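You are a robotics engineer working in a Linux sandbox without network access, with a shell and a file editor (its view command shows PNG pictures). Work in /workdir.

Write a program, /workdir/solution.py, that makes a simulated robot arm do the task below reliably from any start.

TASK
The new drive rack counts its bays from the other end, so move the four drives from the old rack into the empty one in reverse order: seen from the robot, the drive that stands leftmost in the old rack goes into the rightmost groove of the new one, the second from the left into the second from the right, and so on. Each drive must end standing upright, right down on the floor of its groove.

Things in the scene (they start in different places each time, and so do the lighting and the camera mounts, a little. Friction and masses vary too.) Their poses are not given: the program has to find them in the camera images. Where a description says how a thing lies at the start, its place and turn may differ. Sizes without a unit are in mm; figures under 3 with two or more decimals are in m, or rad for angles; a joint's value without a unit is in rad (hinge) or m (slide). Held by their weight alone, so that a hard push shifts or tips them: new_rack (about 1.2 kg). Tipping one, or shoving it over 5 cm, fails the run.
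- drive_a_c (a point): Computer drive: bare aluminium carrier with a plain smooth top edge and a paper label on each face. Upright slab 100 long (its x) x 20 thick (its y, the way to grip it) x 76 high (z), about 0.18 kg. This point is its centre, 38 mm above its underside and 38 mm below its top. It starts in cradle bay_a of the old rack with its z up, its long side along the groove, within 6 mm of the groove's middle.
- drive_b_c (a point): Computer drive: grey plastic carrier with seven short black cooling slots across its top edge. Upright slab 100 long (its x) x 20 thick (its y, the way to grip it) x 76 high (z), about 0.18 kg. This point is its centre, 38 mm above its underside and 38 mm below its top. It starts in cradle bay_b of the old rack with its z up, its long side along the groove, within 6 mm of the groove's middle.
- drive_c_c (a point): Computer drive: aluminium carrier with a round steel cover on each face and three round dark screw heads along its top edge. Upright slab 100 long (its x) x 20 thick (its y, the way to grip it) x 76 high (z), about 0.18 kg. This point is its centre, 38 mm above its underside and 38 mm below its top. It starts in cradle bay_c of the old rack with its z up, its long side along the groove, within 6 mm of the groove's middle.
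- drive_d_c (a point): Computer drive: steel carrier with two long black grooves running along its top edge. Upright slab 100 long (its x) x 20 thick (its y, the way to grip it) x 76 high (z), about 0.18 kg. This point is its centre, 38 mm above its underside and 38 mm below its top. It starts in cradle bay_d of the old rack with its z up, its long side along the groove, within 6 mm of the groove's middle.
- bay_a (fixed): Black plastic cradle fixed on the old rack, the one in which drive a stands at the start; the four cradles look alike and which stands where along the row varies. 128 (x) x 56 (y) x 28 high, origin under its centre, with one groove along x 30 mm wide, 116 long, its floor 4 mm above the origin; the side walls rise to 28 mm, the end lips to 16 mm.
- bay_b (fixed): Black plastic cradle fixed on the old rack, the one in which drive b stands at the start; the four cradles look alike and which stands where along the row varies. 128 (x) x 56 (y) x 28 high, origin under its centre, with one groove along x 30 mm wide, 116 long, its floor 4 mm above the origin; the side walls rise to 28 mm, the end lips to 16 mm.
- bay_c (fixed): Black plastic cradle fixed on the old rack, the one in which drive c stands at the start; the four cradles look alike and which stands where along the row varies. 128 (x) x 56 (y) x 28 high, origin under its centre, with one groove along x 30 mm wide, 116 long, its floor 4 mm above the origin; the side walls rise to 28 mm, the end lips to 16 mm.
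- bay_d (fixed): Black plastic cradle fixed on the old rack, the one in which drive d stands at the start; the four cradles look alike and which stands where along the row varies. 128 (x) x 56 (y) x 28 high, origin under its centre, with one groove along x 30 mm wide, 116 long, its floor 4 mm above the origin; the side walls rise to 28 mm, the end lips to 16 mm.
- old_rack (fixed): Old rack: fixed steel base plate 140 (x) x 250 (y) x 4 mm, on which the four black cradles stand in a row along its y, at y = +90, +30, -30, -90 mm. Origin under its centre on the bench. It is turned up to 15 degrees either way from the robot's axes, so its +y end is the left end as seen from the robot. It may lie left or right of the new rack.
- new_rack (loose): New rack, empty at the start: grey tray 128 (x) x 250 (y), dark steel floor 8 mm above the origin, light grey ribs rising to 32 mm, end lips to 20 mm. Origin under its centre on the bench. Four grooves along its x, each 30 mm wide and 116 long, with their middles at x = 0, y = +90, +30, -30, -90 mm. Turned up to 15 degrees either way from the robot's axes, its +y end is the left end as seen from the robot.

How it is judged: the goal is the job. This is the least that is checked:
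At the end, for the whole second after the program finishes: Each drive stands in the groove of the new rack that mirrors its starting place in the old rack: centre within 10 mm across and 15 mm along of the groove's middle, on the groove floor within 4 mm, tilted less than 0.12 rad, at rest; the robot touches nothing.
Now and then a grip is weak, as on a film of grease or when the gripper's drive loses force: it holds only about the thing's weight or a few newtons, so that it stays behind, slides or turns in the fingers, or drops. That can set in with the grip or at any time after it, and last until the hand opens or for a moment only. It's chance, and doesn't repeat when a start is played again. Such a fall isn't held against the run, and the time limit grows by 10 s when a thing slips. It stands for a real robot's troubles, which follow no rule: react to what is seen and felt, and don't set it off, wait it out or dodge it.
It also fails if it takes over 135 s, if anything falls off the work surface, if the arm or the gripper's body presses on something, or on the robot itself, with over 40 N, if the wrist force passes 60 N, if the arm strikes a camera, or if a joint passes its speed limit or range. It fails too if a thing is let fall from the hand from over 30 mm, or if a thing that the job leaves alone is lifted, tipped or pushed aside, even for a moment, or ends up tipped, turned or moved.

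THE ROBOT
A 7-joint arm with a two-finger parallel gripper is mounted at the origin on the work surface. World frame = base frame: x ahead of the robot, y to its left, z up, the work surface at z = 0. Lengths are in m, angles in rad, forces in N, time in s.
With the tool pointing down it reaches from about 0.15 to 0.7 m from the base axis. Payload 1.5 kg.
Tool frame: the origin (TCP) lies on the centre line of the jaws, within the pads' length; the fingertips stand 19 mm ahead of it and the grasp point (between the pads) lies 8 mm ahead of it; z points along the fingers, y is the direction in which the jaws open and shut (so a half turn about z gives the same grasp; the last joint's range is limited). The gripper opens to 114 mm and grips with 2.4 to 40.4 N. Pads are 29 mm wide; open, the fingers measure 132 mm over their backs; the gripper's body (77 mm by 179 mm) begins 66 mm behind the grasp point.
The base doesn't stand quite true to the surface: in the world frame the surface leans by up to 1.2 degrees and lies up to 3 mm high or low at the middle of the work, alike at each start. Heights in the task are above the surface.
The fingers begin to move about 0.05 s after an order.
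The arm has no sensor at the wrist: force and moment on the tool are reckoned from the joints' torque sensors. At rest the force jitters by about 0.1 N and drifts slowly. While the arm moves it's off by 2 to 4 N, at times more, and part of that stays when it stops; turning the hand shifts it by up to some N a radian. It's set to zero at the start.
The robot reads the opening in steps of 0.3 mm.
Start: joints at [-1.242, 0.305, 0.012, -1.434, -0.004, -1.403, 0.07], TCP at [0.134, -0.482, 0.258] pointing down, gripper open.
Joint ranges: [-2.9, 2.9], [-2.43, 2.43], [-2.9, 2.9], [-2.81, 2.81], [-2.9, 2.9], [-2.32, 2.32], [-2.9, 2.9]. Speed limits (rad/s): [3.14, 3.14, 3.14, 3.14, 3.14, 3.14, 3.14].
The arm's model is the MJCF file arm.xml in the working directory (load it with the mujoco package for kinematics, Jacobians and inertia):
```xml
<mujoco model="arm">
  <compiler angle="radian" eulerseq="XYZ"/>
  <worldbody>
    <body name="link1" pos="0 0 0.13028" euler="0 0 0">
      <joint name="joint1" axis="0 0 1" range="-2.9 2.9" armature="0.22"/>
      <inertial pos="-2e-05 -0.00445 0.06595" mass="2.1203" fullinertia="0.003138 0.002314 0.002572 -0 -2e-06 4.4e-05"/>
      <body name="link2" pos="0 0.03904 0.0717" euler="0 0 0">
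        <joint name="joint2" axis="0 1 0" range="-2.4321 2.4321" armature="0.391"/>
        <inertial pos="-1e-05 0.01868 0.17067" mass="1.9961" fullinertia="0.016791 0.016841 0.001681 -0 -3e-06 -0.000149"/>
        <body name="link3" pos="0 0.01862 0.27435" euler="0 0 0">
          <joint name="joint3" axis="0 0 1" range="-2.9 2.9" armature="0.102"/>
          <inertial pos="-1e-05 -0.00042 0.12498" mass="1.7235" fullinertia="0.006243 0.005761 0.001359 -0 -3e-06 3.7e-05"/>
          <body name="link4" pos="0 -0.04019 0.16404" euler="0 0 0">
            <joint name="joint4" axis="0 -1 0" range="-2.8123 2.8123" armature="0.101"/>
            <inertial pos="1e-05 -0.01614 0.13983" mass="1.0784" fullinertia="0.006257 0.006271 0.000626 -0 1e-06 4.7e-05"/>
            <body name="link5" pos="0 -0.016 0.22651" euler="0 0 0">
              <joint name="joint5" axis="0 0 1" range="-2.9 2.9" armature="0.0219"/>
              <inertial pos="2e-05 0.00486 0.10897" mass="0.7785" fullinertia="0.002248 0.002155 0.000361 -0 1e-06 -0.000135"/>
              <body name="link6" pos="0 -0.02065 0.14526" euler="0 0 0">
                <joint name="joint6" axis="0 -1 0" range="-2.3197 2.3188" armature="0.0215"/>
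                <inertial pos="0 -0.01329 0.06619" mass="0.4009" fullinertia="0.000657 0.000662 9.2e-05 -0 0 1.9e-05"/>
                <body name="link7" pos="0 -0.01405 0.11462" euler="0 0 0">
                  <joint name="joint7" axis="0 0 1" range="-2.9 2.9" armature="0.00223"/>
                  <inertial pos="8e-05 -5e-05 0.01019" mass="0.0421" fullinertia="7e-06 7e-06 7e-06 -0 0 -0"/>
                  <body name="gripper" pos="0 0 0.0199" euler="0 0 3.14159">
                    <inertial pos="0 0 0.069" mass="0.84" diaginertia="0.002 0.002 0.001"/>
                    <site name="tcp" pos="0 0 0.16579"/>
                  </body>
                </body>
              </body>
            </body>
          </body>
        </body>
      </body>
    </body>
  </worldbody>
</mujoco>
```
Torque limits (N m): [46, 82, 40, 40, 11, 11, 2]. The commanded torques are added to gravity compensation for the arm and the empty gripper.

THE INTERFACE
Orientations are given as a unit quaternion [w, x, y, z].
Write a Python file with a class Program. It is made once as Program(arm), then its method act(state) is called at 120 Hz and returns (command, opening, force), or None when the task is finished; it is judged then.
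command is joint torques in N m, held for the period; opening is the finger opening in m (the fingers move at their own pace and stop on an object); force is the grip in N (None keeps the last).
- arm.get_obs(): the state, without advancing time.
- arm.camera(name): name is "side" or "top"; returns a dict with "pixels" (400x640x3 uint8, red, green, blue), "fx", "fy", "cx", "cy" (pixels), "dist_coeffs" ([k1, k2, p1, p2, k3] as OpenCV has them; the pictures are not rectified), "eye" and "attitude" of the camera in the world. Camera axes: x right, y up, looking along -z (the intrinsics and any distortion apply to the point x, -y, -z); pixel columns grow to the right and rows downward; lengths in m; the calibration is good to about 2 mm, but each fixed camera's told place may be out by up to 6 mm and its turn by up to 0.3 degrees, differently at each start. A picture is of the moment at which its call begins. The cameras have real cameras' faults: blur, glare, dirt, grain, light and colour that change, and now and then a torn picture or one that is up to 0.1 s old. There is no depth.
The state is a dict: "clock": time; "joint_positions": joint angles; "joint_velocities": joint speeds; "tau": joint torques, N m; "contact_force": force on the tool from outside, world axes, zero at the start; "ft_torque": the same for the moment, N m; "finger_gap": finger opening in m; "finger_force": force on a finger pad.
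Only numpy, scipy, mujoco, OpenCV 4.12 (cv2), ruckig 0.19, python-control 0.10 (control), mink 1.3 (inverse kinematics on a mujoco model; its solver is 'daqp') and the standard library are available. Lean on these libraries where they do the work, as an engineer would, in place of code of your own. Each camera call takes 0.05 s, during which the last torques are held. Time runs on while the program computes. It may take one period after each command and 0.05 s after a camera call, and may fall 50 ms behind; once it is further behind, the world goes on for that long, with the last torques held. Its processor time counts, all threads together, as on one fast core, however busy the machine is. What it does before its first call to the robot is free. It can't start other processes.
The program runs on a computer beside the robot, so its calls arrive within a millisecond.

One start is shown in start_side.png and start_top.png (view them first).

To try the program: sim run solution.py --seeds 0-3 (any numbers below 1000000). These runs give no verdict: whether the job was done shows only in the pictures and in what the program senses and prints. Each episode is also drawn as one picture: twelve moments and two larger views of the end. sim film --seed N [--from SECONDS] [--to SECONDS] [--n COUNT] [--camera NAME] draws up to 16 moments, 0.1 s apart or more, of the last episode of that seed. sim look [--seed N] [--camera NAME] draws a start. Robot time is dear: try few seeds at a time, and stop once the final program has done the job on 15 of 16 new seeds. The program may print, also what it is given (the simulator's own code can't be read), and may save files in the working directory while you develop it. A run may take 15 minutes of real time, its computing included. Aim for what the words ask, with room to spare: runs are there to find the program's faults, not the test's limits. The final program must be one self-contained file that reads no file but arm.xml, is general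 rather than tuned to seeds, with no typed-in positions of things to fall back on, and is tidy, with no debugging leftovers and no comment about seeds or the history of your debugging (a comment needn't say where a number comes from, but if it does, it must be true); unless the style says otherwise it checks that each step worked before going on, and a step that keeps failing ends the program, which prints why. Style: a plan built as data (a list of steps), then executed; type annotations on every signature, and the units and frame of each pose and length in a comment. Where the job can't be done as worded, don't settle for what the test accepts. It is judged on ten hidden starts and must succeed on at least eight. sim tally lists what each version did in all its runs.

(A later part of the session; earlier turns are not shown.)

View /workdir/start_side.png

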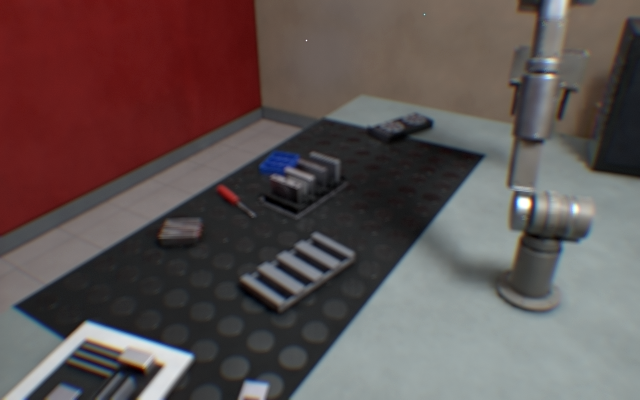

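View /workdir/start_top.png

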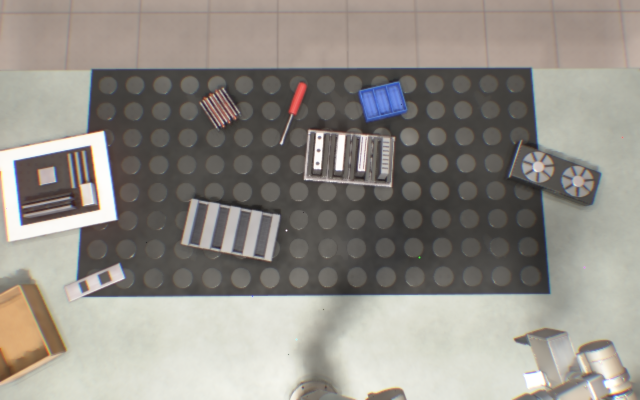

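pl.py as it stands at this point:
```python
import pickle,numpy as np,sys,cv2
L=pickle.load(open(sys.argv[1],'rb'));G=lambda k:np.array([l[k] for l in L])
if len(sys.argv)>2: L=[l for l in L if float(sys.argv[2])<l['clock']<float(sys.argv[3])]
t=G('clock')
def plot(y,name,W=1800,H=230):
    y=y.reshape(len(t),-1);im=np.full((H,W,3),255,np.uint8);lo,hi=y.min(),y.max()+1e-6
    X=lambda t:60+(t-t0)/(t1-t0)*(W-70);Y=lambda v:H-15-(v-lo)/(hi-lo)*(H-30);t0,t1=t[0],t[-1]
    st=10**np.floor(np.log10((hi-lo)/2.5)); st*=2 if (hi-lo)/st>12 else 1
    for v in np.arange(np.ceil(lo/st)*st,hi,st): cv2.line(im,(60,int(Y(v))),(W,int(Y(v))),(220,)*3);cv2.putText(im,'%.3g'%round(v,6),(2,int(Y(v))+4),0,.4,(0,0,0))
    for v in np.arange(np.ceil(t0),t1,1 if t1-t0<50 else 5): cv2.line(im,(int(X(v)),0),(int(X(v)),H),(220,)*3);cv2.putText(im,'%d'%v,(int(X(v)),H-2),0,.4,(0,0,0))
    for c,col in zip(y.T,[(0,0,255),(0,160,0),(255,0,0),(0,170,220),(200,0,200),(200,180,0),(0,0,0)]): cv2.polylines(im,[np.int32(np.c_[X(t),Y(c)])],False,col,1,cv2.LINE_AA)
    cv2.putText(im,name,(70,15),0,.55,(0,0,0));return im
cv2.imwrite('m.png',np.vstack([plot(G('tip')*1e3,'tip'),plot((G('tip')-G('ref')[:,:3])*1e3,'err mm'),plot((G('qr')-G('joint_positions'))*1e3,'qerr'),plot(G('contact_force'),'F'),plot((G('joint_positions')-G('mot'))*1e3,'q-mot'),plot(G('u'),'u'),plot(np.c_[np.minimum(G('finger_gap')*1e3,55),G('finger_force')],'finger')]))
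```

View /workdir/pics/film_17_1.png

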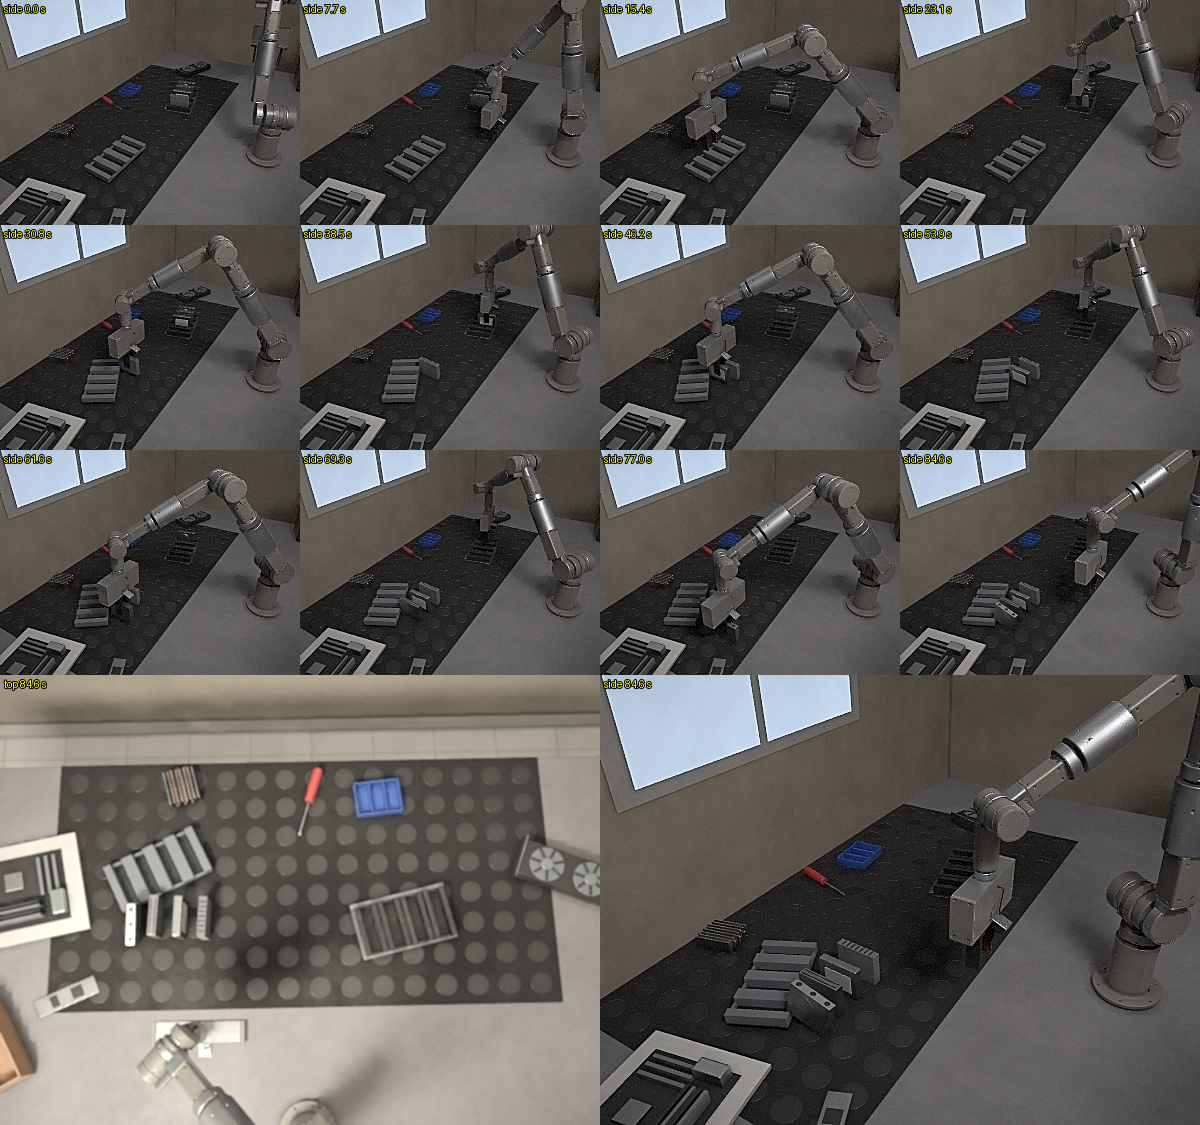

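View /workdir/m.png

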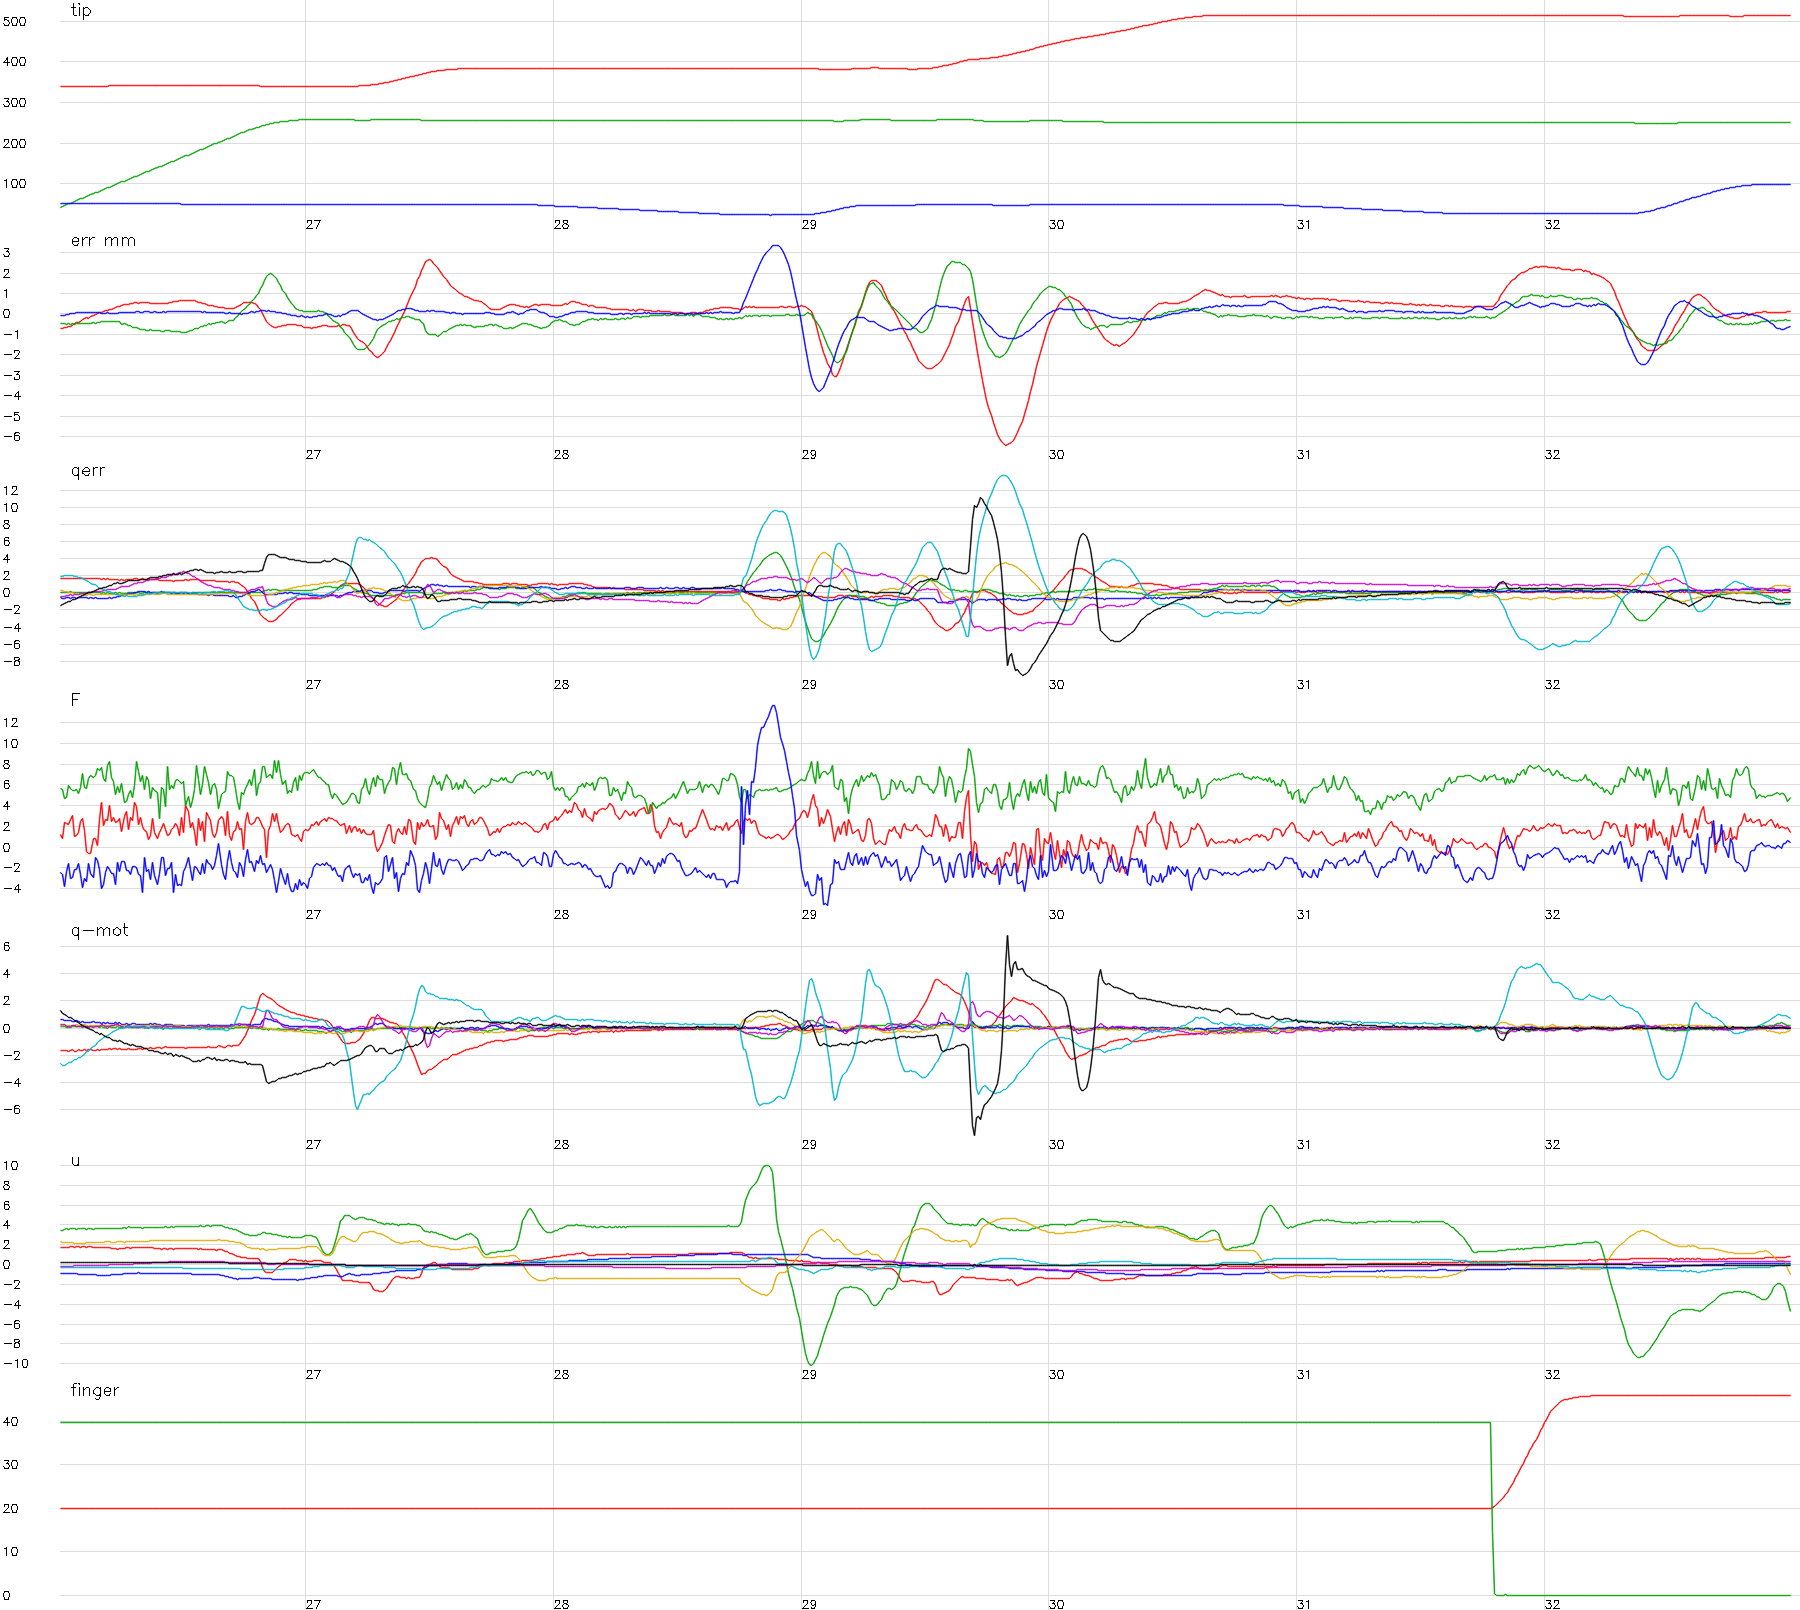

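```bash
cd /workdir; cat > fa.py <<'E'
exec(open('pl.py').read().split("cv2.imwrite")[0])
import mujoco
from scipy.ndimage import uniform_filter1d as U
np.set_printoptions(precision=3,suppress=True,linewidth=170)
m=mujoco.MjModel.from_xml_path('arm.xml');d=mujoco.MjData(m)
q,v,u,tau,F,T=[G(k) for k in('joint_positions','joint_velocities','u','tau','contact_force','ft_torque')]
vq=np.gradient(U(q,3,axis=0),t,axis=0);a=np.gradient(vq,t,axis=0)
R=[];W=[];F2=[];F3=[];F4=[]
fr=np.array([0.95, 3.4, 0.8, 1.6, 0.25, 0.25, 0.05]);dr=np.array([1.15, 2.4, 1.5, 1.55, 0.9, 0.9, 0.18])
JJ=[]
for i in range(len(t)):
    d.qpos[:]=q[i];d.qvel[:]=v[i];mujoco.mj_forward(m,d);J=np.zeros((6,7));mujoco.mj_jacSite(m,d,J[:3],J[3:],0);Ma=np.zeros(7);mujoco.mj_mulM(m,d,Ma,a[i])
    R.append(d.qfrc_bias+Ma-tau[i]);W.append(J.T@np.r_[F[i],T[i]]);JJ.append(J[:3])
R=np.array(R);W=np.array(W)
sr=np.median(abs(R-U(R,60,axis=0)),0)*1.48;sw=np.median(abs(W-U(W,60,axis=0)),0)*1.48;print(sr,sw)
F2=np.array([np.linalg.lstsq(J.T/sw[:,None],w/sw)[0] for J,w in zip(JJ,W)])
F3=np.array([np.linalg.lstsq(J.T/sr[:,None],w/sr)[0] for J,w in zip(JJ,R)])
c=lambda x,n=18:np.clip(U(x,n,axis=0)-np.median(x,0),-5,5)
cv2.imwrite('m.png',np.vstack([plot(G('tip')*1e3,'tip'),plot(c(F),'F'),plot(c(F2),'F2'),plot(c(F3),'F3'),plot(c(W,5),'W'),plot(c(R,5),'R'),plot(G('finger_force'),'ff')]))
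E
python fa.py data/log1.pkl 35 65
```

View /workdir/m.png

```text
[0.577 0.865 0.493 0.681 0.134 0.181 0.076] [0.486 0.542 0.512 0.639 0.245 0.339 0.071]
```

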